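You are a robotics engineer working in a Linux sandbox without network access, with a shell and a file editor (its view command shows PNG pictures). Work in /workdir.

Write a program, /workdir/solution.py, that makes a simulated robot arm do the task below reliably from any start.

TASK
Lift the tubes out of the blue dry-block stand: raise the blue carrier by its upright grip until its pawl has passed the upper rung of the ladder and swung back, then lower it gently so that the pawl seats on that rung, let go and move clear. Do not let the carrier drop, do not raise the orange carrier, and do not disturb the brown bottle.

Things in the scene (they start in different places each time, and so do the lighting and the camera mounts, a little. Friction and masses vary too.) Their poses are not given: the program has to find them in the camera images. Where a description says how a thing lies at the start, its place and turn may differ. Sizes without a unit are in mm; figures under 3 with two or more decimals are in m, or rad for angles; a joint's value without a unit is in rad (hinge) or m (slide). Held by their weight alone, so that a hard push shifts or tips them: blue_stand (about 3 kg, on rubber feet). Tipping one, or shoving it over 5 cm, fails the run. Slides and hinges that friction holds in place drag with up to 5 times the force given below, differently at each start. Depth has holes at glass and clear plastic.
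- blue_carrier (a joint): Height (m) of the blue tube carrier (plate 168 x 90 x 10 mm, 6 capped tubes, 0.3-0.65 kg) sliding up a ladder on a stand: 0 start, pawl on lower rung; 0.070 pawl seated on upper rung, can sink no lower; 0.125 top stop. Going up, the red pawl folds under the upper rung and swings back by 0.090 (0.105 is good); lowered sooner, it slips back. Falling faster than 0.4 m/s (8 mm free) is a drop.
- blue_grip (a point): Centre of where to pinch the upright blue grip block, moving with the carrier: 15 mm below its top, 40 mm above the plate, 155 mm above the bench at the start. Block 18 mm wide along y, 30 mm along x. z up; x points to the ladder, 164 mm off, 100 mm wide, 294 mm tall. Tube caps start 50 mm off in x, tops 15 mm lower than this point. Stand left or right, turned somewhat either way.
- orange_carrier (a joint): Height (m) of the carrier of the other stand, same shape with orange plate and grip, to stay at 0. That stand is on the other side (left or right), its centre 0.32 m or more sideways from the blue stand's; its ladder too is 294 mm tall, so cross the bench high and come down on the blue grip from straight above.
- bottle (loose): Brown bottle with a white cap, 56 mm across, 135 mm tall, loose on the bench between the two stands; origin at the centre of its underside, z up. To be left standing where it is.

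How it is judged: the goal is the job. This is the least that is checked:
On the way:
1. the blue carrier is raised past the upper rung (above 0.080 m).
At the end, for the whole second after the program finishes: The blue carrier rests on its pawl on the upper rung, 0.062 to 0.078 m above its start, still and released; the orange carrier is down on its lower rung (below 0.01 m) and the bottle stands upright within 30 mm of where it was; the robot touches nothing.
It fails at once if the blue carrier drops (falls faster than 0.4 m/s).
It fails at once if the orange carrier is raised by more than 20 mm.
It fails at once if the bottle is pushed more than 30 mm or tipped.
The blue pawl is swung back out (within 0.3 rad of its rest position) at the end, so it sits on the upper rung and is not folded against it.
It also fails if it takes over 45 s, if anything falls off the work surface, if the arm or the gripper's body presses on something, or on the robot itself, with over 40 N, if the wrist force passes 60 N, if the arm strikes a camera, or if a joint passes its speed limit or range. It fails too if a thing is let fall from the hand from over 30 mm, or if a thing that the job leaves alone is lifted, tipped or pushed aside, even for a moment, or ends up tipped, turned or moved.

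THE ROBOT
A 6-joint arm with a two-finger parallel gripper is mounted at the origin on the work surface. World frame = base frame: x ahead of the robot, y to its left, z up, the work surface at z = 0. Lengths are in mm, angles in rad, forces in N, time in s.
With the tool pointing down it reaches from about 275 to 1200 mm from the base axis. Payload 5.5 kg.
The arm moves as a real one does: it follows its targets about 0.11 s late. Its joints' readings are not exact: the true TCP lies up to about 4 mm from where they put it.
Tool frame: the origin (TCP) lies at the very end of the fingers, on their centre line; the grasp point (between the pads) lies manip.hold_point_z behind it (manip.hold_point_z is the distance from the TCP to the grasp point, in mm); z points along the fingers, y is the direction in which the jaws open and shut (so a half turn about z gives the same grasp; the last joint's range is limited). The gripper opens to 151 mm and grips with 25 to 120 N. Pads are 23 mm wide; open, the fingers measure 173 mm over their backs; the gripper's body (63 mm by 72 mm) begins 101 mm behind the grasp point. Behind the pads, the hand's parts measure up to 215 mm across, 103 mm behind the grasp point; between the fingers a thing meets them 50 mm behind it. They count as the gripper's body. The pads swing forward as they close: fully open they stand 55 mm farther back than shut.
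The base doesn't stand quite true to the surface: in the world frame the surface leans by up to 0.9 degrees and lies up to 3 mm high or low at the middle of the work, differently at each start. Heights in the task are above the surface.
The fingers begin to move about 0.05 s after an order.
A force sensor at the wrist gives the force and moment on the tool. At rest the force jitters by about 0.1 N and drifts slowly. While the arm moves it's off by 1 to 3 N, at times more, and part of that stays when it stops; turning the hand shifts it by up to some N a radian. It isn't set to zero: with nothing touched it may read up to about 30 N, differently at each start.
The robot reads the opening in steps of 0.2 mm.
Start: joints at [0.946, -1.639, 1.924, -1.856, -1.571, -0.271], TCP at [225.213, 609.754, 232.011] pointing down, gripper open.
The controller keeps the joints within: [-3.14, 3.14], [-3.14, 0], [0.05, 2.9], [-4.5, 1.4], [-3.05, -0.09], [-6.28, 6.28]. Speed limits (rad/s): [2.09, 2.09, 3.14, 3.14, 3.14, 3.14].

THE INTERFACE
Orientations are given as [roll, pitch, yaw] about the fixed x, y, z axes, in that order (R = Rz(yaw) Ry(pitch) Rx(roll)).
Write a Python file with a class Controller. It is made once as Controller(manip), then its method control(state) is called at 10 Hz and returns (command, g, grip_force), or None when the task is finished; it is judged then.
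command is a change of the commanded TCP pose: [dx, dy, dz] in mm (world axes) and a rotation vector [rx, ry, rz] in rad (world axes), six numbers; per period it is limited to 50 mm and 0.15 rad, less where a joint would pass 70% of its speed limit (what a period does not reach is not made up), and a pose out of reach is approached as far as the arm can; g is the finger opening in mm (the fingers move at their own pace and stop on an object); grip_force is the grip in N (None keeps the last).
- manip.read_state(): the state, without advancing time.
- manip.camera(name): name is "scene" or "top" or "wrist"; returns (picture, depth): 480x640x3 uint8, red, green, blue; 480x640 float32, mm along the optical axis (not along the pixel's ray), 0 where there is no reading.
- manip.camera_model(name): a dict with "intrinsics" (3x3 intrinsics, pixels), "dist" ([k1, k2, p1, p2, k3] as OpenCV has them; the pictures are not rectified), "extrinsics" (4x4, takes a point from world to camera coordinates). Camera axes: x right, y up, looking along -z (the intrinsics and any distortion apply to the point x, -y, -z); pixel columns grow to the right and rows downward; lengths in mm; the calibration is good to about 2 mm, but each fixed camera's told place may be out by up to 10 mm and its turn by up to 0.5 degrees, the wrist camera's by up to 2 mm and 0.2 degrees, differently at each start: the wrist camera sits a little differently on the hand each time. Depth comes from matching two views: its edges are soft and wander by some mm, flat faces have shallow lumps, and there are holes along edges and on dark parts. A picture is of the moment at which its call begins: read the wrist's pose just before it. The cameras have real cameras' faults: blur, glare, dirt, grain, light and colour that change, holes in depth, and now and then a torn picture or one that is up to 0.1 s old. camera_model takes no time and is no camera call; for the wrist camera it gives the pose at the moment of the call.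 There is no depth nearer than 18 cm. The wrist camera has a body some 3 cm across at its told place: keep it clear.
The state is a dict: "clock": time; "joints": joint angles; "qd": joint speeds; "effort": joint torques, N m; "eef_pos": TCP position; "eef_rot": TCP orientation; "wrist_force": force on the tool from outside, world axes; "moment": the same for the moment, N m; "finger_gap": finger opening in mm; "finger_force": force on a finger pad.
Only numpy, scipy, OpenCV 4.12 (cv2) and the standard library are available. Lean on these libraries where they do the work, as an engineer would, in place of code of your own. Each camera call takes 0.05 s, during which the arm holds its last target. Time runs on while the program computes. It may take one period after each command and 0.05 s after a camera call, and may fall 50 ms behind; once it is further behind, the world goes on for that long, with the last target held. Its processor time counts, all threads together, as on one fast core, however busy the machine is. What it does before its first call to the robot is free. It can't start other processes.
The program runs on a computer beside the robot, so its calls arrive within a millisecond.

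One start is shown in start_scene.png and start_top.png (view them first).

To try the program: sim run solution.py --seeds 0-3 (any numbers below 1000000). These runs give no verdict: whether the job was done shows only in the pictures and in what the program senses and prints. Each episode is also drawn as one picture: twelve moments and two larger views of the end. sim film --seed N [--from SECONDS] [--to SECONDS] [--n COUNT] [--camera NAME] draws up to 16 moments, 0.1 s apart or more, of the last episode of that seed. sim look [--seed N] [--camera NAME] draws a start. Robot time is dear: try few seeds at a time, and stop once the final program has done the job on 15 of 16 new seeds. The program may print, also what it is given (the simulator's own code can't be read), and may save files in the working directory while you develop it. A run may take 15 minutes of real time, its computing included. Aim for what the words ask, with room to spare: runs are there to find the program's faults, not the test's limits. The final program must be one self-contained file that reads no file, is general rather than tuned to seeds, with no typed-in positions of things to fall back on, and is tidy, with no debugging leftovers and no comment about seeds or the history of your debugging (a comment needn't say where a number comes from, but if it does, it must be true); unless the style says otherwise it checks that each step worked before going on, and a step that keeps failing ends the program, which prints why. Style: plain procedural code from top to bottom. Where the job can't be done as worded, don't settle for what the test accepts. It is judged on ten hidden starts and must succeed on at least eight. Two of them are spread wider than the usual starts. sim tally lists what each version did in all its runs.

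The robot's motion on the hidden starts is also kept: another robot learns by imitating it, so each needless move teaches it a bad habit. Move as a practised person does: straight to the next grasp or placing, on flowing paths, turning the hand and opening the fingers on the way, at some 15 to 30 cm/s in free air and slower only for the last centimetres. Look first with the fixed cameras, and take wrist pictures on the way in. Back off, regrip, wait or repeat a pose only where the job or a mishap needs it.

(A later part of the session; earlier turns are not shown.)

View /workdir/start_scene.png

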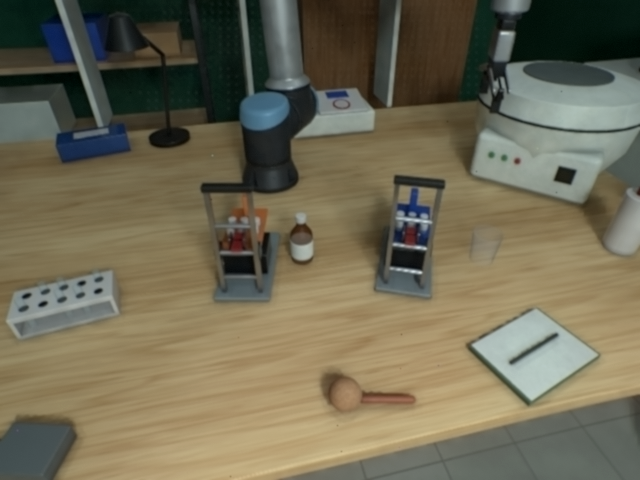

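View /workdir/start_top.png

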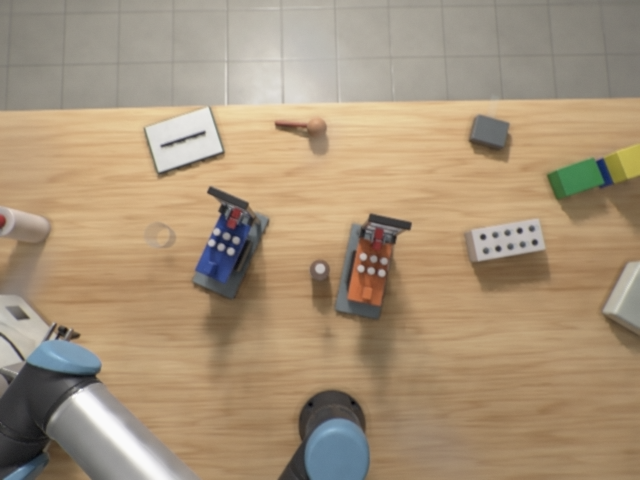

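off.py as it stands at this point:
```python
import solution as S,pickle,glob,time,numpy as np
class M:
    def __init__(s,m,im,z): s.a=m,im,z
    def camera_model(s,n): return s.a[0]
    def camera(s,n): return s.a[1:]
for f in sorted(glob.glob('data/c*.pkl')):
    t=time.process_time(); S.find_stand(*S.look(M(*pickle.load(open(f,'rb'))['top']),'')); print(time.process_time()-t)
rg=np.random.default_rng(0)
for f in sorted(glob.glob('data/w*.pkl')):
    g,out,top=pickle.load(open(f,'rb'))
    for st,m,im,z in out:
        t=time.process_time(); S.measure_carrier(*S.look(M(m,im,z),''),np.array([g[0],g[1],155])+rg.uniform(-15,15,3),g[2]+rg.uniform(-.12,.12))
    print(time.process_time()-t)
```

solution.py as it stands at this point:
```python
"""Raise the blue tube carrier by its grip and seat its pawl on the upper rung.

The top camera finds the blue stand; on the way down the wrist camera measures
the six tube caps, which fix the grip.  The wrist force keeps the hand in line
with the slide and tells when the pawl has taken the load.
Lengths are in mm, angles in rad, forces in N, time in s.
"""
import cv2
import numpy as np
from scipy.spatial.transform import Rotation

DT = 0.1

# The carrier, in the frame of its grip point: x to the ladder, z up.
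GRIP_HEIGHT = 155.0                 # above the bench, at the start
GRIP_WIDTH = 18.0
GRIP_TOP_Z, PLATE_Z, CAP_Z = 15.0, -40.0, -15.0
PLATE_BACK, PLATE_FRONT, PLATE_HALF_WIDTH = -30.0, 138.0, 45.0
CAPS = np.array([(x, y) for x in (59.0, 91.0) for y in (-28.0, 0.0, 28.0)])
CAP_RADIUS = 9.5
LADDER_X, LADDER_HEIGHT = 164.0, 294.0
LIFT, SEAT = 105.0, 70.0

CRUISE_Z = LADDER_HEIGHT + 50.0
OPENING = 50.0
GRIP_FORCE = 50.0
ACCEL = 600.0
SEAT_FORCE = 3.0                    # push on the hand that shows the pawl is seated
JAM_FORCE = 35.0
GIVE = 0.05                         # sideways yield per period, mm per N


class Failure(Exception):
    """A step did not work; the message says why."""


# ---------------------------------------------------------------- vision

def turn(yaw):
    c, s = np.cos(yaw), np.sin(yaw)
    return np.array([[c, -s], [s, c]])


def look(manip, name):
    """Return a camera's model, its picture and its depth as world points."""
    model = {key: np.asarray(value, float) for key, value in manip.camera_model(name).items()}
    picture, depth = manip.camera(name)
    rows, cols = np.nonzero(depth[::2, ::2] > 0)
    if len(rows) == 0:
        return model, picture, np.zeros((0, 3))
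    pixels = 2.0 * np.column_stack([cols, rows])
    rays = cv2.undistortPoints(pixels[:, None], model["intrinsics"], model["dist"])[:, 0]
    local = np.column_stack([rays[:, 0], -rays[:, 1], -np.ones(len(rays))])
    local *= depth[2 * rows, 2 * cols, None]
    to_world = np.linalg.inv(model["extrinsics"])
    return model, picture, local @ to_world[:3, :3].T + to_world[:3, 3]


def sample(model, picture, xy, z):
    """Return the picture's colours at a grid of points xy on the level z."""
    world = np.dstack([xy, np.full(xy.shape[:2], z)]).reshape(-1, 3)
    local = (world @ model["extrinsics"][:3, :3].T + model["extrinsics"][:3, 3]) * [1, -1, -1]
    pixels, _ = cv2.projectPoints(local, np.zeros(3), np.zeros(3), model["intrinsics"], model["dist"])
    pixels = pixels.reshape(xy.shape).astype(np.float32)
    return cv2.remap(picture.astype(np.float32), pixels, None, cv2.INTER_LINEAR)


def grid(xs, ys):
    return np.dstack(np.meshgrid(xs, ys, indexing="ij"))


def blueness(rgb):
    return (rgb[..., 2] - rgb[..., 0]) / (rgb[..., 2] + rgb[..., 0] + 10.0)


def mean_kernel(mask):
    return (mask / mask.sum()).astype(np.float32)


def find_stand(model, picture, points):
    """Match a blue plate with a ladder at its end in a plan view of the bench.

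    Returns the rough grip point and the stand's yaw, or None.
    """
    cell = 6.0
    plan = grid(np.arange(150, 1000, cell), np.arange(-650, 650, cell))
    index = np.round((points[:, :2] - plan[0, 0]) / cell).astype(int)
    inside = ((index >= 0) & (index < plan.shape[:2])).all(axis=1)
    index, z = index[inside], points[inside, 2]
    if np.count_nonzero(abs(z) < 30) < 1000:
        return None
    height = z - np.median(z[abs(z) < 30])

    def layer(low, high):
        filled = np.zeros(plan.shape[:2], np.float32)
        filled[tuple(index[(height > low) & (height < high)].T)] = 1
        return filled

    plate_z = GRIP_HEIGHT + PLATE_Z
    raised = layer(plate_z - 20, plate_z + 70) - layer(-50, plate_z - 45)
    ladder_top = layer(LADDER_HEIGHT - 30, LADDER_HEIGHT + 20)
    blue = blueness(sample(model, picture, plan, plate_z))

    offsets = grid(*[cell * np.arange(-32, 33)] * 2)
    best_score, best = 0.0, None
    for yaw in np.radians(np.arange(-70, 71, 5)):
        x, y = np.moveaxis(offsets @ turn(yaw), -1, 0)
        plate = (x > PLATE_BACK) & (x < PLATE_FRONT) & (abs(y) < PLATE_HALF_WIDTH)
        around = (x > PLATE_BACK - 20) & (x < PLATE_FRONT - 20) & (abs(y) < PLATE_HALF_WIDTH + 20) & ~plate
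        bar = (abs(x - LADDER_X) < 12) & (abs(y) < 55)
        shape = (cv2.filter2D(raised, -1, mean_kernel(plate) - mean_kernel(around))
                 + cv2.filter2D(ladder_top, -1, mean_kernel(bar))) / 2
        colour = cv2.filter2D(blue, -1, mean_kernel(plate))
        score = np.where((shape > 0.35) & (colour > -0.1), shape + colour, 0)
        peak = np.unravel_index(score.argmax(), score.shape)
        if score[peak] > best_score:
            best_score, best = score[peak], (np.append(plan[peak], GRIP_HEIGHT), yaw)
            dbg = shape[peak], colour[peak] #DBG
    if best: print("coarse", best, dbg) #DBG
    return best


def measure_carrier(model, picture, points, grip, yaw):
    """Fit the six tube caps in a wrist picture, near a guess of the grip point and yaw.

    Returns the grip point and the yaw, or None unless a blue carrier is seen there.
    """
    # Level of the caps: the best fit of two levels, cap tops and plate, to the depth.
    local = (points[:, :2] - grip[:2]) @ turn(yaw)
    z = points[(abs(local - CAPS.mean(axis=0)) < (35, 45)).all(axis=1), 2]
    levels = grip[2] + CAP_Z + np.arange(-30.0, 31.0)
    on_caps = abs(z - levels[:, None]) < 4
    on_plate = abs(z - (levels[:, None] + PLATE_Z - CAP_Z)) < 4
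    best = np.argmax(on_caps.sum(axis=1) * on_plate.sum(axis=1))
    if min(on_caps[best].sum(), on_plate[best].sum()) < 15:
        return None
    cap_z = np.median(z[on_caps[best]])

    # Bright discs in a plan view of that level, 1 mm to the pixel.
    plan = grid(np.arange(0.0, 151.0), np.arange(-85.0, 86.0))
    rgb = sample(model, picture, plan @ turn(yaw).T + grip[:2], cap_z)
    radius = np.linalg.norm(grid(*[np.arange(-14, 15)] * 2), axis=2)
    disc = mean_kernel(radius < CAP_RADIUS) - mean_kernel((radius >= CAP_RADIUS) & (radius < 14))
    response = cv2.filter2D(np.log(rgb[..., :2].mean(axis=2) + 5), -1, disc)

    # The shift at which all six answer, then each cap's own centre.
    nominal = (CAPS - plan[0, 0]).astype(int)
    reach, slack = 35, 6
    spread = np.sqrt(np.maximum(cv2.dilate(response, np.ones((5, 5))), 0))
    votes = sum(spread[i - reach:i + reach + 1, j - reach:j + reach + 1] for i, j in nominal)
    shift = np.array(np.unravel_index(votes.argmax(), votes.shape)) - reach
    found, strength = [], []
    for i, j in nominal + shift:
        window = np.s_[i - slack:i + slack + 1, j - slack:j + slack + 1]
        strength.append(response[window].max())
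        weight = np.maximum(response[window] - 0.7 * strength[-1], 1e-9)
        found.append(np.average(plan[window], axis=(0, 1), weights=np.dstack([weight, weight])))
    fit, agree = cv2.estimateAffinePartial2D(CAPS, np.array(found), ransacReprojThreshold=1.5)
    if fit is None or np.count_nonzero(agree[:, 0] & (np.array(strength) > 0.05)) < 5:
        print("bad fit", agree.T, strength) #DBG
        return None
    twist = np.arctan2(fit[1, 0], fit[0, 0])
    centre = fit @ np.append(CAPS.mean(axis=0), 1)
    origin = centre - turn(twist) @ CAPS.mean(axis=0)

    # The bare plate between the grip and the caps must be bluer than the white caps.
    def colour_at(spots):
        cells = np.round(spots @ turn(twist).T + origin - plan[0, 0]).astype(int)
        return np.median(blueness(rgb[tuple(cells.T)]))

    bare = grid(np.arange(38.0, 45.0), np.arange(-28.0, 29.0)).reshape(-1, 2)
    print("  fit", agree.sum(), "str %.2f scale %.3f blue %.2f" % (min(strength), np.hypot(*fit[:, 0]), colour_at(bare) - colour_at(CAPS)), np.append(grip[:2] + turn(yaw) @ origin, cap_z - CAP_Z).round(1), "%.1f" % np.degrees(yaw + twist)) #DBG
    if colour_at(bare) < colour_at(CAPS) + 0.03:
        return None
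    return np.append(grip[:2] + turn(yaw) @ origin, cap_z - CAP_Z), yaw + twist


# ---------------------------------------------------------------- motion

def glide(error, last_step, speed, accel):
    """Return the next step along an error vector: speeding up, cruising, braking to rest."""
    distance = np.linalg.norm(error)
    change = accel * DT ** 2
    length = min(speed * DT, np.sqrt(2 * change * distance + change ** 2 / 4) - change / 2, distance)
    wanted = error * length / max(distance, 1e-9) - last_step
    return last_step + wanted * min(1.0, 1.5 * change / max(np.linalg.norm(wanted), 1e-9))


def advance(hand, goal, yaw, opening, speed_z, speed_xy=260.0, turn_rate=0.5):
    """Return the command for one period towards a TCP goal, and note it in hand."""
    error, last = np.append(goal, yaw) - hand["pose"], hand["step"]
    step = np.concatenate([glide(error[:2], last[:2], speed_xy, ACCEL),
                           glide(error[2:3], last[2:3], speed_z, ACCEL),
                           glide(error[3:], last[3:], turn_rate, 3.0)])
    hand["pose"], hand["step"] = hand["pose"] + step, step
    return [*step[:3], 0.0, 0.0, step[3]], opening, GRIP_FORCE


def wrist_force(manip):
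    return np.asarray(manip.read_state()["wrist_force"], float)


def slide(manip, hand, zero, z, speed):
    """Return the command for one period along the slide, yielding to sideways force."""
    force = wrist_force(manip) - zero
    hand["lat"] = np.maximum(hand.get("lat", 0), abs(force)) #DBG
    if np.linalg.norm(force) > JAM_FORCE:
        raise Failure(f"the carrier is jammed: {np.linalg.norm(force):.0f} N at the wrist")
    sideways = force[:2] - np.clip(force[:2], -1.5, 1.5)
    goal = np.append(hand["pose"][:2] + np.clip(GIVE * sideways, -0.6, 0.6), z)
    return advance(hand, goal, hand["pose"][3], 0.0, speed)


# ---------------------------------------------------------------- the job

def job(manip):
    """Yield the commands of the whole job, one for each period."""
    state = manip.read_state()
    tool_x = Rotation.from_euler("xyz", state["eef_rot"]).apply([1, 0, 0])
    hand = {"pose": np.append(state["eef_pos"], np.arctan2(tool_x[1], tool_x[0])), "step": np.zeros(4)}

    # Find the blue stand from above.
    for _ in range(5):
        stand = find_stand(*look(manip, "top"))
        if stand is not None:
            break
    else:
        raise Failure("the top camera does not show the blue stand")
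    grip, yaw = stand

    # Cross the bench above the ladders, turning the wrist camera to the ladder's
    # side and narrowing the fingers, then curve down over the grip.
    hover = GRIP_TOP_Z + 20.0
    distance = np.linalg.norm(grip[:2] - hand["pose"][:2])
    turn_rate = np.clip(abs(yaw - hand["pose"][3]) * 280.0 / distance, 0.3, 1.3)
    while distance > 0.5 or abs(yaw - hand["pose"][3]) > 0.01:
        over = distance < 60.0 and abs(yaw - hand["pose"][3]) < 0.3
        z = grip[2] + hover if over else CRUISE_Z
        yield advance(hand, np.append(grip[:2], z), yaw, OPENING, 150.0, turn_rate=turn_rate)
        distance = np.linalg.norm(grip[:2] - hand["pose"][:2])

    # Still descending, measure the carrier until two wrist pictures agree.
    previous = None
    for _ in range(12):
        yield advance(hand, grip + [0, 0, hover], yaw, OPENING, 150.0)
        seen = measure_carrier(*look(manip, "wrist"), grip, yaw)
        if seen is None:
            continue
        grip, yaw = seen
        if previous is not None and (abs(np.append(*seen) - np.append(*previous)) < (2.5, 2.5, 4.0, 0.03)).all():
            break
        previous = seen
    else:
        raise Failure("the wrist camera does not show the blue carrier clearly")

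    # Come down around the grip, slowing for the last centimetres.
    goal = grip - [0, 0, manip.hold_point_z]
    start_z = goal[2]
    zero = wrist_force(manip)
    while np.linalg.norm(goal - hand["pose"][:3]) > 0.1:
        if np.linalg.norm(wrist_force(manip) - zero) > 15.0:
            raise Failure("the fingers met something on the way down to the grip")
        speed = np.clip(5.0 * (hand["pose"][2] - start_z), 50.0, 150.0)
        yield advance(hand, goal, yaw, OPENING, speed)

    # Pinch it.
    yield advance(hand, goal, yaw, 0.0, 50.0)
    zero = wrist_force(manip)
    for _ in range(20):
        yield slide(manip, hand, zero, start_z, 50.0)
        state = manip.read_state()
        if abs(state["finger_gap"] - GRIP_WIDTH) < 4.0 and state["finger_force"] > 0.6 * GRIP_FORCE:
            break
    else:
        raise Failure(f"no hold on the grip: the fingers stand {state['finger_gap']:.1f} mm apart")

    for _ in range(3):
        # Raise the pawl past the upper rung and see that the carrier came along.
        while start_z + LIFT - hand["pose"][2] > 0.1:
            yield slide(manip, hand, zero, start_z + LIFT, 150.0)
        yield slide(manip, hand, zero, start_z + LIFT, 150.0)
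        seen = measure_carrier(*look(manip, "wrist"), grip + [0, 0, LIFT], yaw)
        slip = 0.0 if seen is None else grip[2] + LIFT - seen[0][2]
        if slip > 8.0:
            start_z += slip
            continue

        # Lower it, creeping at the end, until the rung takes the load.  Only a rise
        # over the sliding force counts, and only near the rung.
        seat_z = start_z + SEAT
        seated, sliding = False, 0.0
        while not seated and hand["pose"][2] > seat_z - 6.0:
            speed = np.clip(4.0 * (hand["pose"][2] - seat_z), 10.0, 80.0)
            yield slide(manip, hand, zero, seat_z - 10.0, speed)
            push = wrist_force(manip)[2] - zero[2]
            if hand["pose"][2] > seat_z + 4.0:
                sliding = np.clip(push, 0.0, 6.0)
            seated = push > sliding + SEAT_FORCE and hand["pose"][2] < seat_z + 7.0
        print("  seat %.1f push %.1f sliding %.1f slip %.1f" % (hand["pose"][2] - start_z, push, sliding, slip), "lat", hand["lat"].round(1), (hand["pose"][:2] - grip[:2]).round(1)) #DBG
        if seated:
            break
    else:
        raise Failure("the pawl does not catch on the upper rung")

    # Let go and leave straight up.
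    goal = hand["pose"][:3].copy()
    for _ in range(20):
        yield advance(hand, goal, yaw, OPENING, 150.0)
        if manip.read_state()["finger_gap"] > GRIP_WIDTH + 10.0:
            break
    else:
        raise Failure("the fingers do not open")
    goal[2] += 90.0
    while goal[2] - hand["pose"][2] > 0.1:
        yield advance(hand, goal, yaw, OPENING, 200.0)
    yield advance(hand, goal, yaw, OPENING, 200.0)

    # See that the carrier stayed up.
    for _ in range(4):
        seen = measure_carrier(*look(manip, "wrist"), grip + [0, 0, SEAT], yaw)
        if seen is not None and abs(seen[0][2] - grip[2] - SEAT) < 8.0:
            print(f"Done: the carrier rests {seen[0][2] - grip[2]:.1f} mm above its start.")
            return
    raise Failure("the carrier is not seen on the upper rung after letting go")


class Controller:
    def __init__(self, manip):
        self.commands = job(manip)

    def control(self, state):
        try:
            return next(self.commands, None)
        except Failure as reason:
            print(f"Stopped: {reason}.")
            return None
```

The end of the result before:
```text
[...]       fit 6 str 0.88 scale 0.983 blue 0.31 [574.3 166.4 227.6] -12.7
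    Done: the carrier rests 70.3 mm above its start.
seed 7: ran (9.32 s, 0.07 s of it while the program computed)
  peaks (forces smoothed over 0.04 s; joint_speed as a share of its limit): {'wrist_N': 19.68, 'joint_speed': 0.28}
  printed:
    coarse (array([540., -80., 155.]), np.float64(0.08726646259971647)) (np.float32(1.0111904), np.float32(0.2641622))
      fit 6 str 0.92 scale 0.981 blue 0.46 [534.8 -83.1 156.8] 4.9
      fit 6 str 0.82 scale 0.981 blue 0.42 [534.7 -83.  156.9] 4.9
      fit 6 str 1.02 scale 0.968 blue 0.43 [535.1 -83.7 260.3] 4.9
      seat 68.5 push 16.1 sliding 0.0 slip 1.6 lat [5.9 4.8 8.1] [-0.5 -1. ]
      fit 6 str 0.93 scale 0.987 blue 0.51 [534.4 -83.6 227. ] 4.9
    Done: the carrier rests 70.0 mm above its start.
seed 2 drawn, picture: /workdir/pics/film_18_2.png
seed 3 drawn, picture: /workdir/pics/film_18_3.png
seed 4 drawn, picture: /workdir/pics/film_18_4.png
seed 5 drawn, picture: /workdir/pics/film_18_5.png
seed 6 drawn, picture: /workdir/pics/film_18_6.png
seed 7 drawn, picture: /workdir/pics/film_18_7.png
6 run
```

```bash
cd /workdir; cp solution.py dbg.py; sed -i '/#DBG/d; s/seat_z), 10.0, 80.0)/seat_z), 7.0, 80.0)/' solution.py
cat > off.py <<'E'
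import solution as S,pickle,glob,numpy as np,cv2
class M:
    def __init__(s,m,im,z): s.a=m,im,z
    def camera_model(s,n): return s.a[0]
    def camera(s,n): return s.a[1:]
rg=np.random.default_rng(0); v,u=np.mgrid[:480,:640]
def haze(im,z):
    a=.8*np.exp(-((u-320-rg.uniform(-40,40))**2+(v-170-rg.uniform(-40,40))**2)/2/35**2)[...,None]
    return (im*(1-a)+a*rg.choice([30,im.mean(),220])).astype(np.uint8),z
def holes(im,z):
    n=cv2.GaussianBlur(rg.normal(size=z.shape),(0,0),4); return im,np.where(n>np.percentile(n,60),z,0).astype(np.float32)
T=dict(clean=lambda i,z:(i,z),haze=haze,holes=holes,blur=lambda i,z:(cv2.GaussianBlur(i,(0,0),3),z),dark=lambda i,z:(np.clip(i*.3+rg.normal(0,3,i.shape),0,255).astype(np.uint8),z),bright=lambda i,z:(np.clip(i*3.,0,255).astype(np.uint8),z),orange=lambda i,z:(i[:,:,::-1].copy(),z))
for k,fn in T.items():
  E=[];n=0
  for f in sorted(glob.glob('data/w*.pkl')):
    g,out,top=pickle.load(open(f,'rb'))
    for st,m,im,z in out[1:]:
        g0=np.array([g[0],g[1],155]); ref=np.append(*S.measure_carrier(*S.look(M(m,im,z),''),g0,g[2]))
        for _ in range(6):
            r=S.measure_carrier(*S.look(M(m,*fn(im,z)),''),ref[:3]+rg.uniform(-22,22,3),ref[3]+rg.uniform(-.12,.12)); n+=1
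            if r is not None:E.append(abs(np.append(*r)-ref))
  print(k,len(E),n,np.max(E,0).round(3) if E else '')
E
python3 off.py; sim run solution.py --seeds 100-107
```

```text
clean 72 72 [0.045 0.085 0.84  0.001]
haze 71 72 [0.58  0.516 0.564 0.006]
holes 72 72 [6.100e-02 4.300e-02 1.707e+00 1.000e-03]
blur 72 72 [0.241 0.649 0.88  0.01 ]
dark 72 72 [0.112 0.276 0.564 0.004]
bright 72 72 [0.137 0.426 0.92  0.003]
orange 0 72 
seed 100: ran (8.72 s, 0.07 s of it while the program computed)
  peaks (forces smoothed over 0.04 s; joint_speed as a share of its limit): {'wrist_N': 12.66, 'joint_speed': 0.21}
  printed:
    Done: the carrier rests 70.7 mm above its start.
seed 101: ran (9.53 s, 0.18 s of it while the program computed)
  peaks (forces smoothed over 0.04 s; joint_speed as a share of its limit): {'wrist_N': 13.25, 'joint_speed': 0.27}
  printed:
    Done: the carrier rests 70.3 mm above its start.
seed 102: ran (8.46 s, 0.11 s of it while the program computed)
  peaks (forces smoothed over 0.04 s; joint_speed as a share of its limit): {'wrist_N': 12.47, 'joint_speed': 0.21}
  printed:
    Done: the carrier rests 70.5 mm above its start.
seed 103: ran (10.06 s, 0.11 s of it while the program computed)
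  peaks (forces smoothed over 0.04 s; joint_speed as a share of its limit): {'wrist_N': 20.54, 'joint_speed': 0.36}
  printed:
    Done: the carrier rests 70.3 mm above its start.
seed 104: ran (8.67 s, 0.22 s of it while the program computed)
  peaks (forces smoothed over 0.04 s; joint_speed as a share of its limit): {'wrist_N': 11.73, 'joint_speed': 0.22}
  printed:
    Done: the carrier rests 70.4 mm above its start.
seed 105: ran (8.3 s, 0.15 s of it while the program computed)
  peaks (forces smoothed over 0.04 s; joint_speed as a share of its limit): {'wrist_N': 22.12, 'joint_speed': 0.24}
  printed:
    Done: the carrier rests 70.4 mm above its start.
seed 106: ran (10.48 s, 0.23 s of it while the program computed)
  peaks (forces smoothed over 0.04 s; joint_speed as a share of its limit): {'wrist_N': 9.45, 'joint_speed': 0.36}
  printed:
    Done: the carrier rests 70.0 mm above its start.
seed 107: ran (8.52 s, 0.17 s of it while the program computed)
  peaks (forces smoothed over 0.04 s; joint_speed as a share of its limit): {'wrist_N': 13.89, 'joint_speed': 0.23}
  printed:
    Done: the carrier rests 70.4 mm above its start.
seed 100 drawn, picture: /workdir/pics/film_26_100.png
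seed 101 drawn, picture: /workdir/pics/film_26_101.png
seed 102 drawn, picture: /workdir/pics/film_26_102.png
seed 103 drawn, picture: /workdir/pics/film_26_103.png
seed 104 drawn, picture: /workdir/pics/film_26_104.png
seed 105 drawn, picture: /workdir/pics/film_26_105.png
seed 106 drawn, picture: /workdir/pics/film_26_106.png
seed 107 drawn, picture: /workdir/pics/film_26_107.png
8 run
```

```bash
cd /workdir; python3 - <<'E'
s=open('solution.py').read()
s=s.replace('''    if np.linalg.norm(force) > JAM''','''    st = manip.read_state(); print("  t %.2f z %.1f" % (st["clock"], st["eef_pos"][2]), (hand["pose"][:2]@turn(hand["pose"][3])).round(1), (force[:2]@turn(hand["pose"][3])).round(1), force[2].round(1), "gap %.1f ff %.0f" % (st["finger_gap"], st["finger_force"]))
    if np.linalg.norm(force) > JAM''').replace("        if seated:\n","        print('push',push)\n        if seated:\n").replace("        grip, yaw = seen\n","        grip, yaw = seen; print(seen); import pickle; pickle.dump((seen,look(manip,'wrist') if 0 else 0),open('/dev/null','wb'))\n").replace("            print(f\"Done","            print(seen)\n            print(f\"Done")
open('dbg.py','w').write(s)
E
sim run dbg.py --seeds 103,105 || (sim run dbg.py --seeds 103; sim run dbg.py --seeds 105)
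```

View /workdir/pics/film_26_105.png

```text
seed 103: ran (10.06 s, 0.11 s of it while the program computed)
  peaks (forces smoothed over 0.04 s; joint_speed as a share of its limit): {'wrist_N': 20.54, 'joint_speed': 0.36}
  printed:
    (array([ 431.02511993, -282.3558406 ,  150.63083354]), np.float64(-0.06878269651778911))
    (array([ 431.0446242 , -282.18241299,  150.94366962]), np.float64(-0.07252356773562299))
      t 5.46 z 133.1 [ 450.4 -250.2] [0. 0.] 0.0 gap 43.7 ff 0
      t 5.56 z 132.9 [ 450.4 -250.2] [ 0.1 -0.6] 0.1 gap 27.7 ff 0
      t 5.66 z 133.0 [ 450.4 -250.2] [-5.8 15.4] 15.4 gap 16.3 ff 50
      t 5.76 z 134.2 [ 450.2 -249.6] [5.7 6.1] -7.6 gap 16.3 ff 50
      t 5.86 z 141.9 [ 450.4 -249.4] [5.7 2.6] -7.1 gap 16.3 ff 50
      t 5.96 z 155.3 [ 450.6 -249.3] [1.6 2. ] -6.0 gap 16.3 ff 50
      t 6.06 z 170.1 [ 450.6 -249.3] [-1.3  0.8] -5.6 gap 16.3 ff 50
      t 6.16 z 185.0 [ 450.6 -249.3] [-1.9  0.5] -6.0 gap 16.3 ff 50
      t 6.26 z 200.0 [ 450.6 -249.3] [-2.5  0.8] -6.1 gap 16.3 ff 51
      t 6.36 z 214.6 [ 450.5 -249.3] [-3.6  1. ] -6.9 gap 16.3 ff 51
      t 6.46 z 227.3 [ 450.4 -249.3] [-4.6  1.4] -4.6 gap 16.3 ff 51
      t 6.56 z 234.8 [ 450.3 -249.3] [-4.7  1.1] -4.6 gap 16.3 ff 52
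      t 6.71 z 237.2 [ 450.1 -249.4] [-1.5 -0.2] -5.6 gap 16.3 ff 52
      t 6.81 z 236.3 [ 450.1 -249.4] [-4.8  2.2] 0.8 gap 16.3 ff 52
      t 6.91 z 230.1 [ 450.  -249.3] [-1.9  1.3] -1.1 gap 16.3 ff 52
      t 7.01 z 222.4 [ 450.  -249.3] [0.1 1.2] -1.1 gap 16.3 ff 52
      t 7.11 z 215.2 [ 450.  -249.3] [0.7 1.3] -1.1 gap 16.3 ff 52
      t 7.21 z 210.3 [ 450.  -249.3] [1.7 0.8] -1.6 gap 16.3 ff 52
      t 7.31 z 207.3 [ 450.  -249.3] [1.3 1.1] -1.1 gap 16.3 ff 52
      t 7.41 z 205.5 [ 450.  -249.3] [1.5 1.1] -1.3 gap 16.3 ff 52
      t 7.51 z 204.4 [ 450.  -249.3] [0.8 1.5] -1.2 gap 16.3 ff 52
      t 7.61 z 203.6 [ 450.  -249.3] [-0.2  1.7] 2.3 gap 16.3 ff 53
    push 10.211588409924715
    (array([ 430.87394278, -282.18966458,  221.28075538]), np.float64(-0.07334184410992742))
    Done: the carrier rests 70.3 mm above its start.
seed 105: ran (8.22 s, 0.07 s of it while the program computed)
  peaks (forces smoothed over 0.04 s; joint_speed as a share of its limit): {'wrist_N': 21.99, 'joint_speed': 0.24}
  printed:
    (array([491.02456511, 193.09851545, 155.63956859]), np.float64(0.06430612589801252))
    (array([490.96310468, 193.19795144, 155.56415001]), np.float64(0.0642224539216368))
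      t 3.73 z 138.4 [502.4 161.3] [0. 0.] 0.0 gap 43.7 ff 0
      t 3.83 z 137.6 [502.4 161.3] [-0.  -0.1] 0.5 gap 27.7 ff 0
      t 3.92 z 138.0 [502.4 161.3] [-7.9 16. ] 13.6 gap 16.5 ff 49
      t 4.03 z 139.3 [502.  161.9] [5.5 8. ] -8.2 gap 16.3 ff 50
      t 4.12 z 146.7 [502.2 162.2] [4.9 7.1] -8.2 gap 16.3 ff 50
      t 4.22 z 160.0 [502.4 162.5] [2.  6.5] -7.2 gap 16.3 ff 50
      t 4.33 z 174.8 [502.4 162.8] [2.3 5. ] -6.5 gap 16.3 ff 50
      t 4.42 z 189.8 [502.4 163. ] [2.8 2.2] -6.9 gap 16.3 ff 50
      t 4.53 z 204.8 [502.5 163. ] [4.1 1. ] -6.7 gap 16.3 ff 51
      t 4.62 z 219.6 [502.6 163. ] [3.2 1.7] -6.3 gap 16.3 ff 51
      t 4.72 z 232.2 [502.7 163. ] [2.3 1.2] -5.0 gap 16.3 ff 51
      t 4.83 z 239.6 [502.7 163. ] [0.7 1.8] -4.7 gap 16.3 ff 51
      t 4.97 z 242.0 [502.7 163. ] [2.8 1.3] -6.3 gap 16.3 ff 51
      t 5.08 z 240.9 [502.8 163. ] [-1.8  1. ] -0.6 gap 16.3 ff 52
      t 5.17 z 234.7 [502.8 163. ] [-0.8  2.1] -1.1 gap 16.3 ff 52
      t 5.28 z 227.0 [502.8 163. ] [-0.8  0.6] -2.2 gap 16.3 ff 52
      t 5.38 z 219.7 [502.8 163. ] [-0.   0.7] -3.0 gap 16.3 ff 52
      t 5.47 z 214.7 [502.8 163. ] [-0.   0.7] -2.9 gap 16.3 ff 52
      t 5.58 z 211.7 [502.8 163. ] [-0.1  0.5] -2.7 gap 16.3 ff 52
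      t 5.67 z 209.9 [502.8 163. ] [-0.4  0.9] -2.4 gap 16.3 ff 52
      t 5.78 z 208.8 [502.8 163. ] [-0.8  1. ] -2.3 gap 16.3 ff 52
    push 6.966431724608148
    (array([490.95126946, 192.92235268, 225.97734799]), np.float64(0.06380630492656263))
    Done: the carrier rests 70.4 mm above its start.
seed 103 drawn, picture: /workdir/pics/film_28_103.png
seed 105 drawn, picture: /workdir/pics/film_28_105.png
2 run
```

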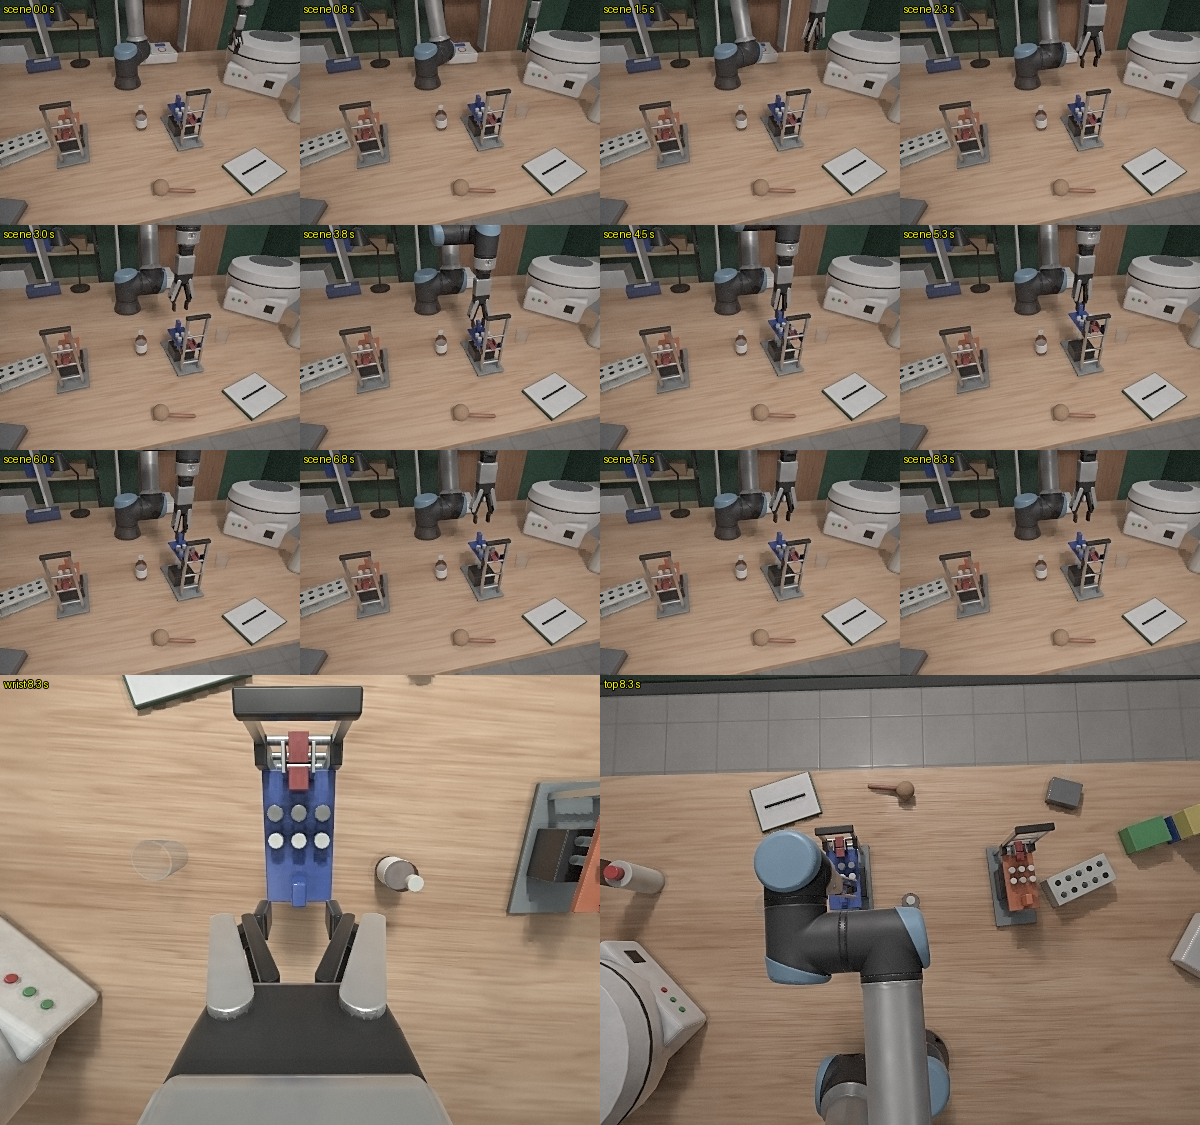

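```bash
cd /workdir; sed -i 's/^JAM_FORCE = 35.0/JAM_FORCE = 45.0/' solution.py; sed -n '/^# -* motion/,$p' solution.py; grep -n "DBG\|dbg" solution.py; sim run solution.py --seeds 200-207 | grep -v drawn
```

```text
# ---------------------------------------------------------------- motion

def glide(error, last_step, speed, accel):
    """Return the next step along an error vector: speeding up, cruising, braking to rest."""
    distance = np.linalg.norm(error)
    change = accel * DT ** 2
    length = min(speed * DT, np.sqrt(2 * change * distance + change ** 2 / 4) - change / 2, distance)
    wanted = error * length / max(distance, 1e-9) - last_step
    return last_step + wanted * min(1.0, 1.5 * change / max(np.linalg.norm(wanted), 1e-9))


def advance(hand, goal, yaw, opening, speed_z, speed_xy=260.0, turn_rate=0.5):
    """Return the command for one period towards a TCP goal, and note it in hand."""
    error, last = np.append(goal, yaw) - hand["pose"], hand["step"]
    step = np.concatenate([glide(error[:2], last[:2], speed_xy, ACCEL),
                           glide(error[2:3], last[2:3], speed_z, ACCEL),
                           glide(error[3:], last[3:], turn_rate, 3.0)])
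    hand["pose"], hand["step"] = hand["pose"] + step, step
    return [*step[:3], 0.0, 0.0, step[3]], opening, GRIP_FORCE


def wrist_force(manip):
    return np.asarray(manip.read_state()["wrist_force"], float)


def slide(manip, hand, zero, z, speed):
    """Return the command for one period along the slide, yielding to sideways force."""
    force = wrist_force(manip) - zero
    if np.linalg.norm(force) > JAM_FORCE:
        raise Failure(f"the carrier is jammed: {np.linalg.norm(force):.0f} N at the wrist")
    sideways = force[:2] - np.clip(force[:2], -1.5, 1.5)
    goal = np.append(hand["pose"][:2] + np.clip(GIVE * sideways, -0.6, 0.6), z)
    return advance(hand, goal, hand["pose"][3], 0.0, speed)


# ---------------------------------------------------------------- the job

def job(manip):
    """Yield the commands of the whole job, one for each period."""
    state = manip.read_state()
    tool_x = Rotation.from_euler("xyz", state["eef_rot"]).apply([1, 0, 0])
    hand = {"pose": np.append(state["eef_pos"], np.arctan2(tool_x[1], tool_x[0])), "step": np.zeros(4)}

    # Find the blue stand from above.
    for _ in range(5):
        stand = find_stand(*look(manip, "top"))
        if stand is not None:
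            break
    else:
        raise Failure("the top camera does not show the blue stand")
    grip, yaw = stand

    # Cross the bench above the ladders, turning the wrist camera to the ladder's
    # side and narrowing the fingers, then curve down over the grip.
    hover = GRIP_TOP_Z + 20.0
    distance = np.linalg.norm(grip[:2] - hand["pose"][:2])
    turn_rate = np.clip(abs(yaw - hand["pose"][3]) * 280.0 / distance, 0.3, 1.3)
    while distance > 0.5 or abs(yaw - hand["pose"][3]) > 0.01:
        over = distance < 60.0 and abs(yaw - hand["pose"][3]) < 0.3
        z = grip[2] + hover if over else CRUISE_Z
        yield advance(hand, np.append(grip[:2], z), yaw, OPENING, 150.0, turn_rate=turn_rate)
        distance = np.linalg.norm(grip[:2] - hand["pose"][:2])

    # Still descending, measure the carrier until two wrist pictures agree.
    previous = None
    for _ in range(12):
        yield advance(hand, grip + [0, 0, hover], yaw, OPENING, 150.0)
        seen = measure_carrier(*look(manip, "wrist"), grip, yaw)
        if seen is None:
            continue
        grip, yaw = seen
        if previous is not None and (abs(np.append(*seen) - np.append(*previous)) < (2.5, 2.5, 4.0, 0.03)).all():
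            break
        previous = seen
    else:
        raise Failure("the wrist camera does not show the blue carrier clearly")

    # Come down around the grip, slowing for the last centimetres.
    goal = grip - [0, 0, manip.hold_point_z]
    start_z = goal[2]
    zero = wrist_force(manip)
    while np.linalg.norm(goal - hand["pose"][:3]) > 0.1:
        if np.linalg.norm(wrist_force(manip) - zero) > 15.0:
            raise Failure("the fingers met something on the way down to the grip")
        speed = np.clip(5.0 * (hand["pose"][2] - start_z), 50.0, 150.0)
        yield advance(hand, goal, yaw, OPENING, speed)

    # Pinch it.
    yield advance(hand, goal, yaw, 0.0, 50.0)
    zero = wrist_force(manip)
    for _ in range(20):
        yield slide(manip, hand, zero, start_z, 50.0)
        state = manip.read_state()
        if abs(state["finger_gap"] - GRIP_WIDTH) < 4.0 and state["finger_force"] > 0.6 * GRIP_FORCE:
            break
    else:
        raise Failure(f"no hold on the grip: the fingers stand {state['finger_gap']:.1f} mm apart")

    for _ in range(3):
        # Raise the pawl past the upper rung and see that the carrier came along.
        while start_z + LIFT - hand["pose"][2] > 0.1:
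            yield slide(manip, hand, zero, start_z + LIFT, 150.0)
        yield slide(manip, hand, zero, start_z + LIFT, 150.0)
        seen = measure_carrier(*look(manip, "wrist"), grip + [0, 0, LIFT], yaw)
        slip = 0.0 if seen is None else grip[2] + LIFT - seen[0][2]
        if slip > 8.0:
            start_z += slip
            continue

        # Lower it, creeping at the end, until the rung takes the load.  Only a rise
        # over the sliding force counts, and only near the rung.
        seat_z = start_z + SEAT
        seated, sliding = False, 0.0
        while not seated and hand["pose"][2] > seat_z - 6.0:
            speed = np.clip(4.0 * (hand["pose"][2] - seat_z), 7.0, 80.0)
            yield slide(manip, hand, zero, seat_z - 10.0, speed)
            push = wrist_force(manip)[2] - zero[2]
            if hand["pose"][2] > seat_z + 4.0:
                sliding = np.clip(push, 0.0, 6.0)
            seated = push > sliding + SEAT_FORCE and hand["pose"][2] < seat_z + 7.0
        if seated:
            break
    else:
        raise Failure("the pawl does not catch on the upper rung")

    # Let go and leave straight up.
    goal = hand["pose"][:3].copy()
    for _ in range(20):
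        yield advance(hand, goal, yaw, OPENING, 150.0)
        if manip.read_state()["finger_gap"] > GRIP_WIDTH + 10.0:
            break
    else:
        raise Failure("the fingers do not open")
    goal[2] += 90.0
    while goal[2] - hand["pose"][2] > 0.1:
        yield advance(hand, goal, yaw, OPENING, 200.0)
    yield advance(hand, goal, yaw, OPENING, 200.0)

    # See that the carrier stayed up.
    for _ in range(4):
        seen = measure_carrier(*look(manip, "wrist"), grip + [0, 0, SEAT], yaw)
        if seen is not None and abs(seen[0][2] - grip[2] - SEAT) < 8.0:
            print(f"Done: the carrier rests {seen[0][2] - grip[2]:.1f} mm above its start.")
            return
    raise Failure("the carrier is not seen on the upper rung after letting go")


class Controller:
    def __init__(self, manip):
        self.commands = job(manip)

    def control(self, state):
        try:
            return next(self.commands, None)
        except Failure as reason:
            print(f"Stopped: {reason}.")
            return None
seed 200: ran (8.57 s, 0.12 s of it while the program computed)
  peaks (forces smoothed over 0.04 s; joint_speed as a share of its limit): {'wrist_N': 9.6, 'joint_speed': 0.24}
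  printed:
    Done: the carrier rests 70.7 mm above its start.
seed 201: ran (8.17 s, 0.12 s of it while the program computed)
  peaks (forces smoothed over 0.04 s; joint_speed as a share of its limit): {'wrist_N': 11.46, 'joint_speed': 0.22}
  printed:
    Done: the carrier rests 70.4 mm above its start.
seed 202: ran (8.17 s, 0.12 s of it while the program computed)
  peaks (forces smoothed over 0.04 s; joint_speed as a share of its limit): {'wrist_N': 15.65, 'joint_speed': 0.27}
  printed:
    Done: the carrier rests 70.2 mm above its start.
seed 203: ran (8.6 s, 0.15 s of it while the program computed)
  peaks (forces smoothed over 0.04 s; joint_speed as a share of its limit): {'wrist_N': 14.16, 'joint_speed': 0.26}
  printed:
    Done: the carrier rests 70.1 mm above its start.
seed 204: ran (7.97 s, 0.12 s of it while the program computed)
  peaks (forces smoothed over 0.04 s; joint_speed as a share of its limit): {'wrist_N': 12.3, 'joint_speed': 0.22}
  printed:
    Done: the carrier rests 70.6 mm above its start.
seed 205: ran (8.86 s, 0.11 s of it while the program computed)
  peaks (forces smoothed over 0.04 s; joint_speed as a share of its limit): {'wrist_N': 10.87, 'joint_speed': 0.25}
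  printed:
    Done: the carrier rests 70.2 mm above its start.
seed 206: ran (8.48 s, 0.13 s of it while the program computed)
  peaks (forces smoothed over 0.04 s; joint_speed as a share of its limit): {'wrist_N': 12.92, 'joint_speed': 0.22}
  printed:
    Done: the carrier rests 70.6 mm above its start.
seed 207: ran (8.58 s, 0.13 s of it while the program computed)
  peaks (forces smoothed over 0.04 s; joint_speed as a share of its limit): {'wrist_N': 13.64, 'joint_speed': 0.24}
  printed:
    Done: the carrier rests 70.3 mm above its start.
8 run
```

```bash
cd /workdir; sim run solution.py --seeds 208-215 | grep -v drawn; sim tally; python3 - <<'E'
import cv2,glob,numpy as np
fs=[sorted(glob.glob(f'pics/film_*_{s}.png'))[-1] for s in range(200,216)]
for k in (0,1):
    T=[]
    for f in fs[8*k:8*k+8]:
        im=cv2.imread(f); T.append(np.hstack([im[0:225,0:300],im[450:675,900:1200],cv2.resize(im[675:,0:600][20:290,130:490],(300,225))]))
    cv2.imwrite(f'pics/end{k}.png',np.hstack([np.vstack(T[:4]),np.vstack(T[4:])]))
E
```

View /workdir/pics/end0.png

View /workdir/pics/end1.png

```text
seed 208: ran (8.08 s, 0.13 s of it while the program computed)
  peaks (forces smoothed over 0.04 s; joint_speed as a share of its limit): {'wrist_N': 18.52, 'joint_speed': 0.25}
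  printed:
    Done: the carrier rests 70.4 mm above its start.
seed 209: ran (9.67 s, 0.12 s of it while the program computed)
  peaks (forces smoothed over 0.04 s; joint_speed as a share of its limit): {'wrist_N': 11.83, 'joint_speed': 0.27}
  printed:
    Done: the carrier rests 69.9 mm above its start.
seed 210: ran (9.75 s, 0.1 s of it while the program computed)
  peaks (forces smoothed over 0.04 s; joint_speed as a share of its limit): {'wrist_N': 12.92, 'joint_speed': 0.26}
  printed:
    Done: the carrier rests 70.3 mm above its start.
seed 211: ran (8.66 s, 0.11 s of it while the program computed)
  peaks (forces smoothed over 0.04 s; joint_speed as a share of its limit): {'wrist_N': 13.72, 'joint_speed': 0.26}
  printed:
    Done: the carrier rests 70.1 mm above its start.
seed 212: ran (10.36 s, 0.21 s of it while the program computed)
  peaks (forces smoothed over 0.04 s; joint_speed as a share of its limit): {'wrist_N': 11.86, 'joint_speed': 0.41}
  printed:
    Done: the carrier rests 70.4 mm above its start.
seed 213: ran (9.6 s, 0.15 s of it while the program computed)
  peaks (forces smoothed over 0.04 s; joint_speed as a share of its limit): {'wrist_N': 14.68, 'joint_speed': 0.33}
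  printed:
    Done: the carrier rests 70.3 mm above its start.
seed 214: ran (8.72 s, 0.07 s of it while the program computed)
  peaks (forces smoothed over 0.04 s; joint_speed as a share of its limit): {'wrist_N': 13.75, 'joint_speed': 0.23}
  printed:
    Done: the carrier rests 70.6 mm above its start.
seed 215: ran (9.09 s, 0.14 s of it while the program computed)
  peaks (forces smoothed over 0.04 s; joint_speed as a share of its limit): {'wrist_N': 13.33, 'joint_speed': 0.25}
  printed:
    Done: the carrier rests 69.7 mm above its start.
8 run
version 1, cap.py: 6 runs, on seeds 0-5; peak wrist force 0 N, highest fall 0 mm, largest shift of a thing to be left alone 0 mm
version 2, ex.py: 4 runs, on seeds 0-3; peak wrist force 4 N, highest fall 0 mm, largest shift of a thing to be left alone 0 mm
version 3, solution.py: 2 runs, on seeds 0-1; peak wrist force 11 N, highest fall 0 mm, largest shift of a thing to be left alone 0 mm
version 4, solution.py: 6 runs, on seeds 2-7; peak wrist force 20 N, highest fall 0 mm, largest shift of a thing to be left alone 0 mm
version 5, solution.py: 8 runs, on seeds 100-107; peak wrist force 22 N, highest fall 0 mm, largest shift of a thing to be left alone 0 mm
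version 6, dbg.py: 2 runs, on seeds 103,105; peak wrist force 22 N, highest fall 0 mm, largest shift of a thing to be left alone 0 mm
version 7, solution.py as it stands: 16 runs, on seeds 200-215; peak wrist force 18 N, highest fall 0 mm, largest shift of a thing to be left alone 0 mm
```

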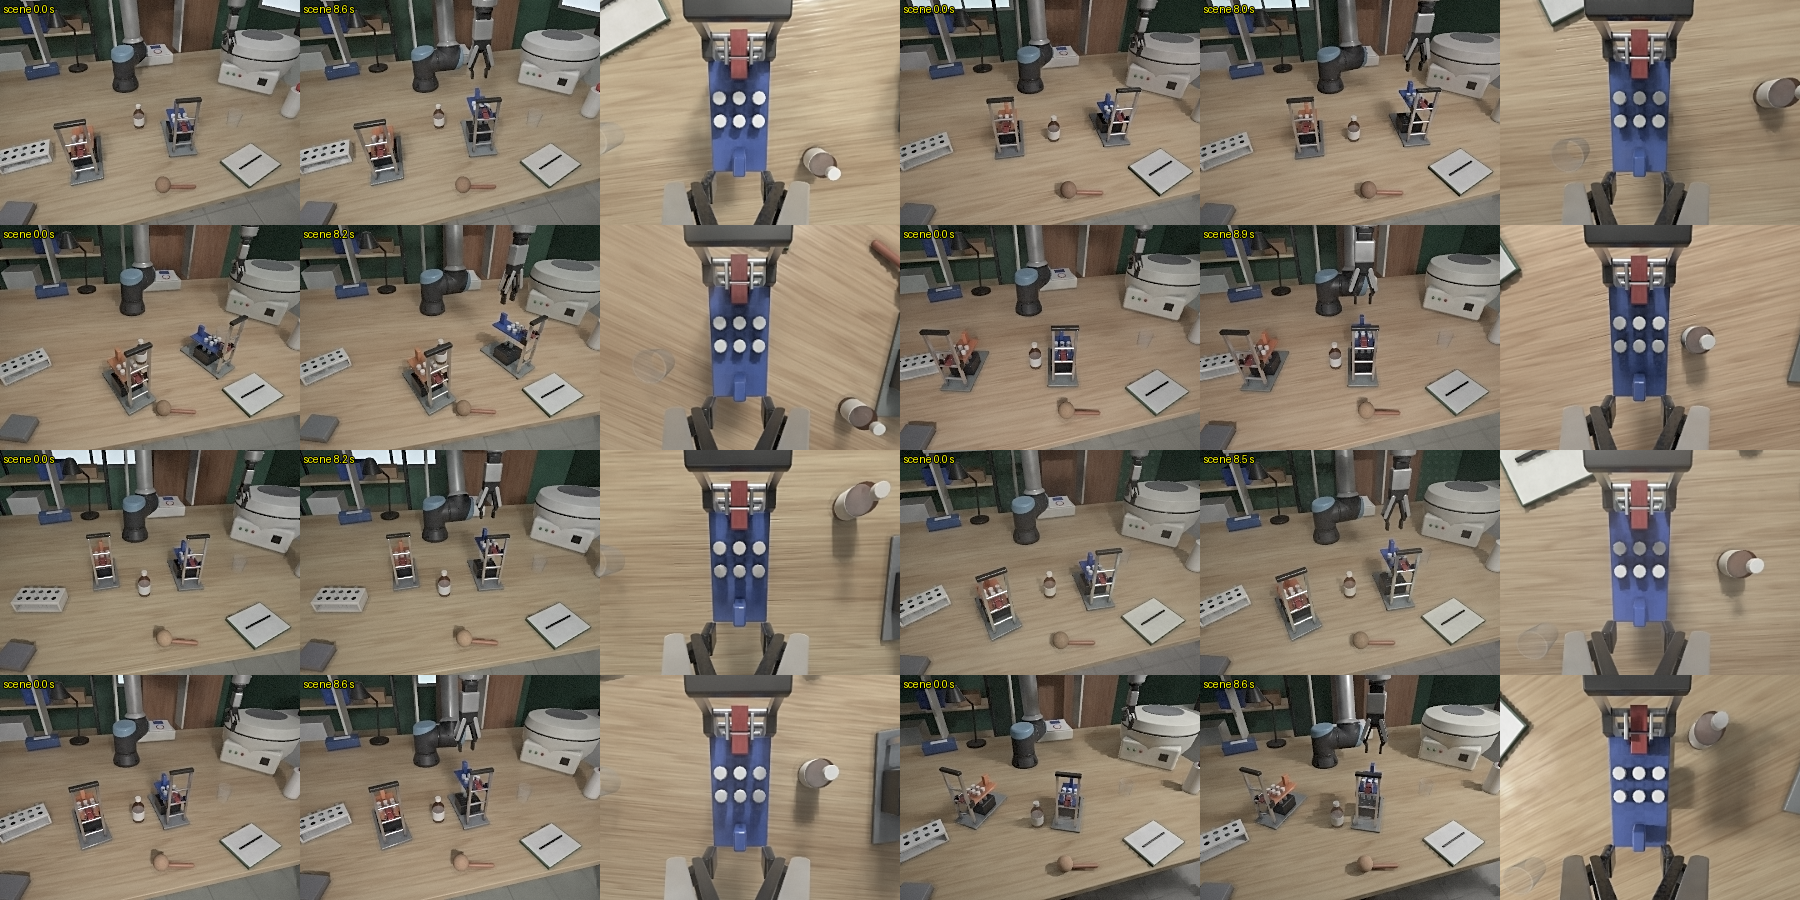

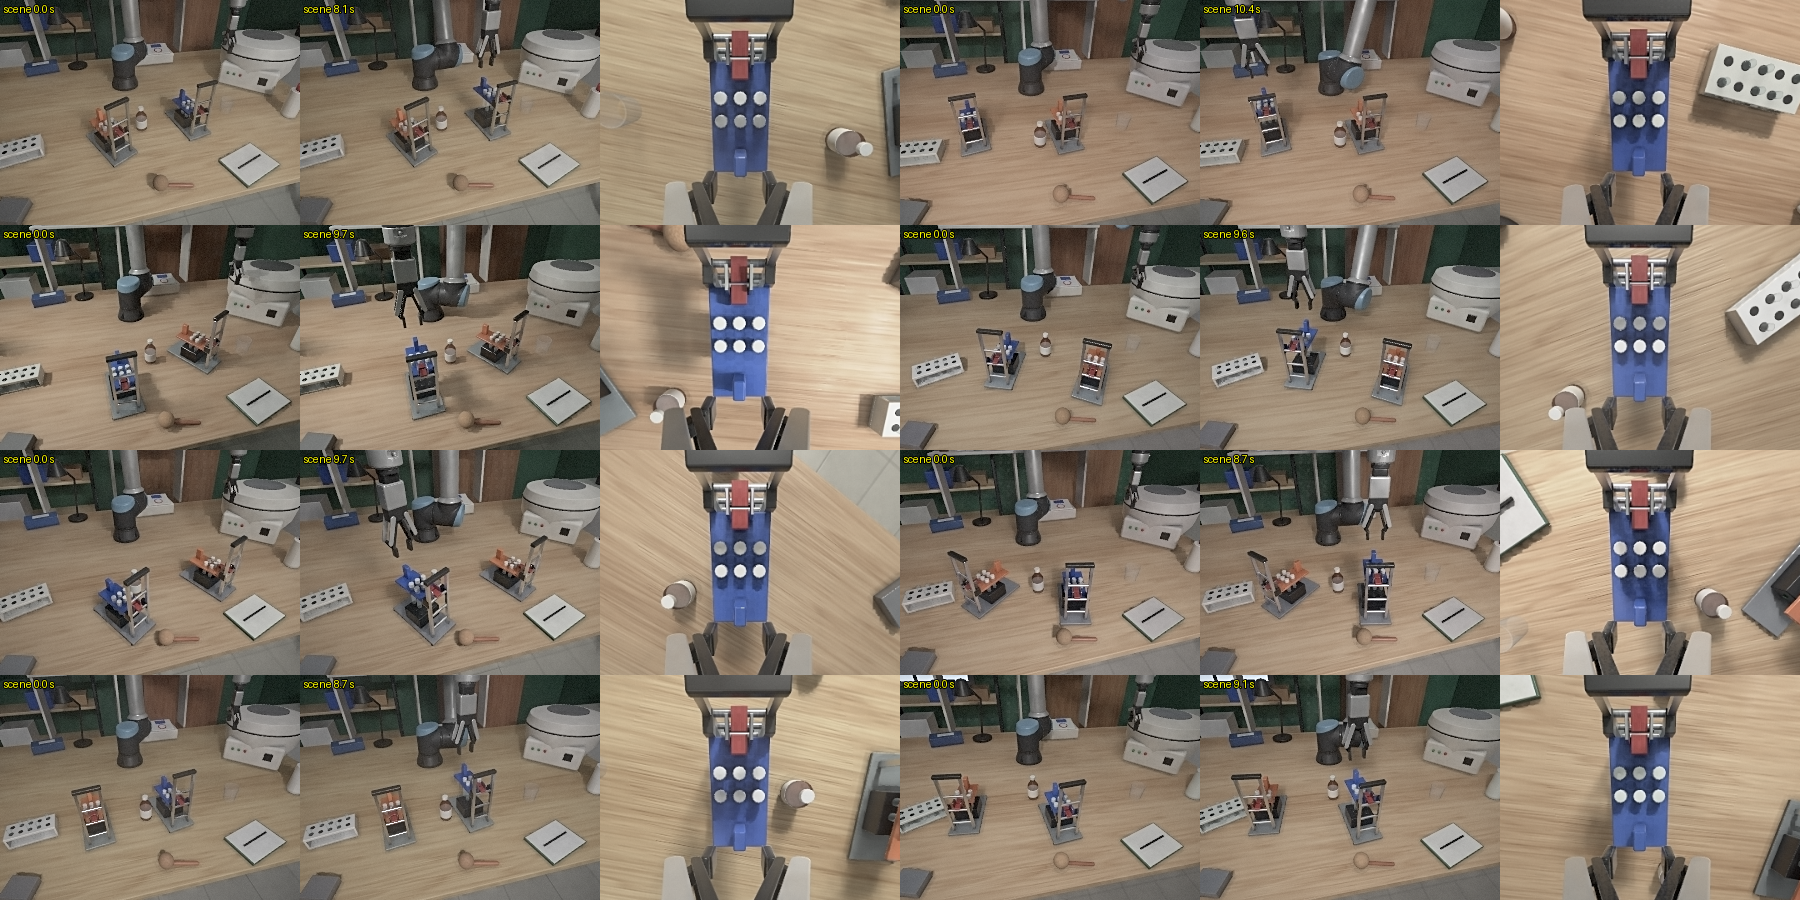

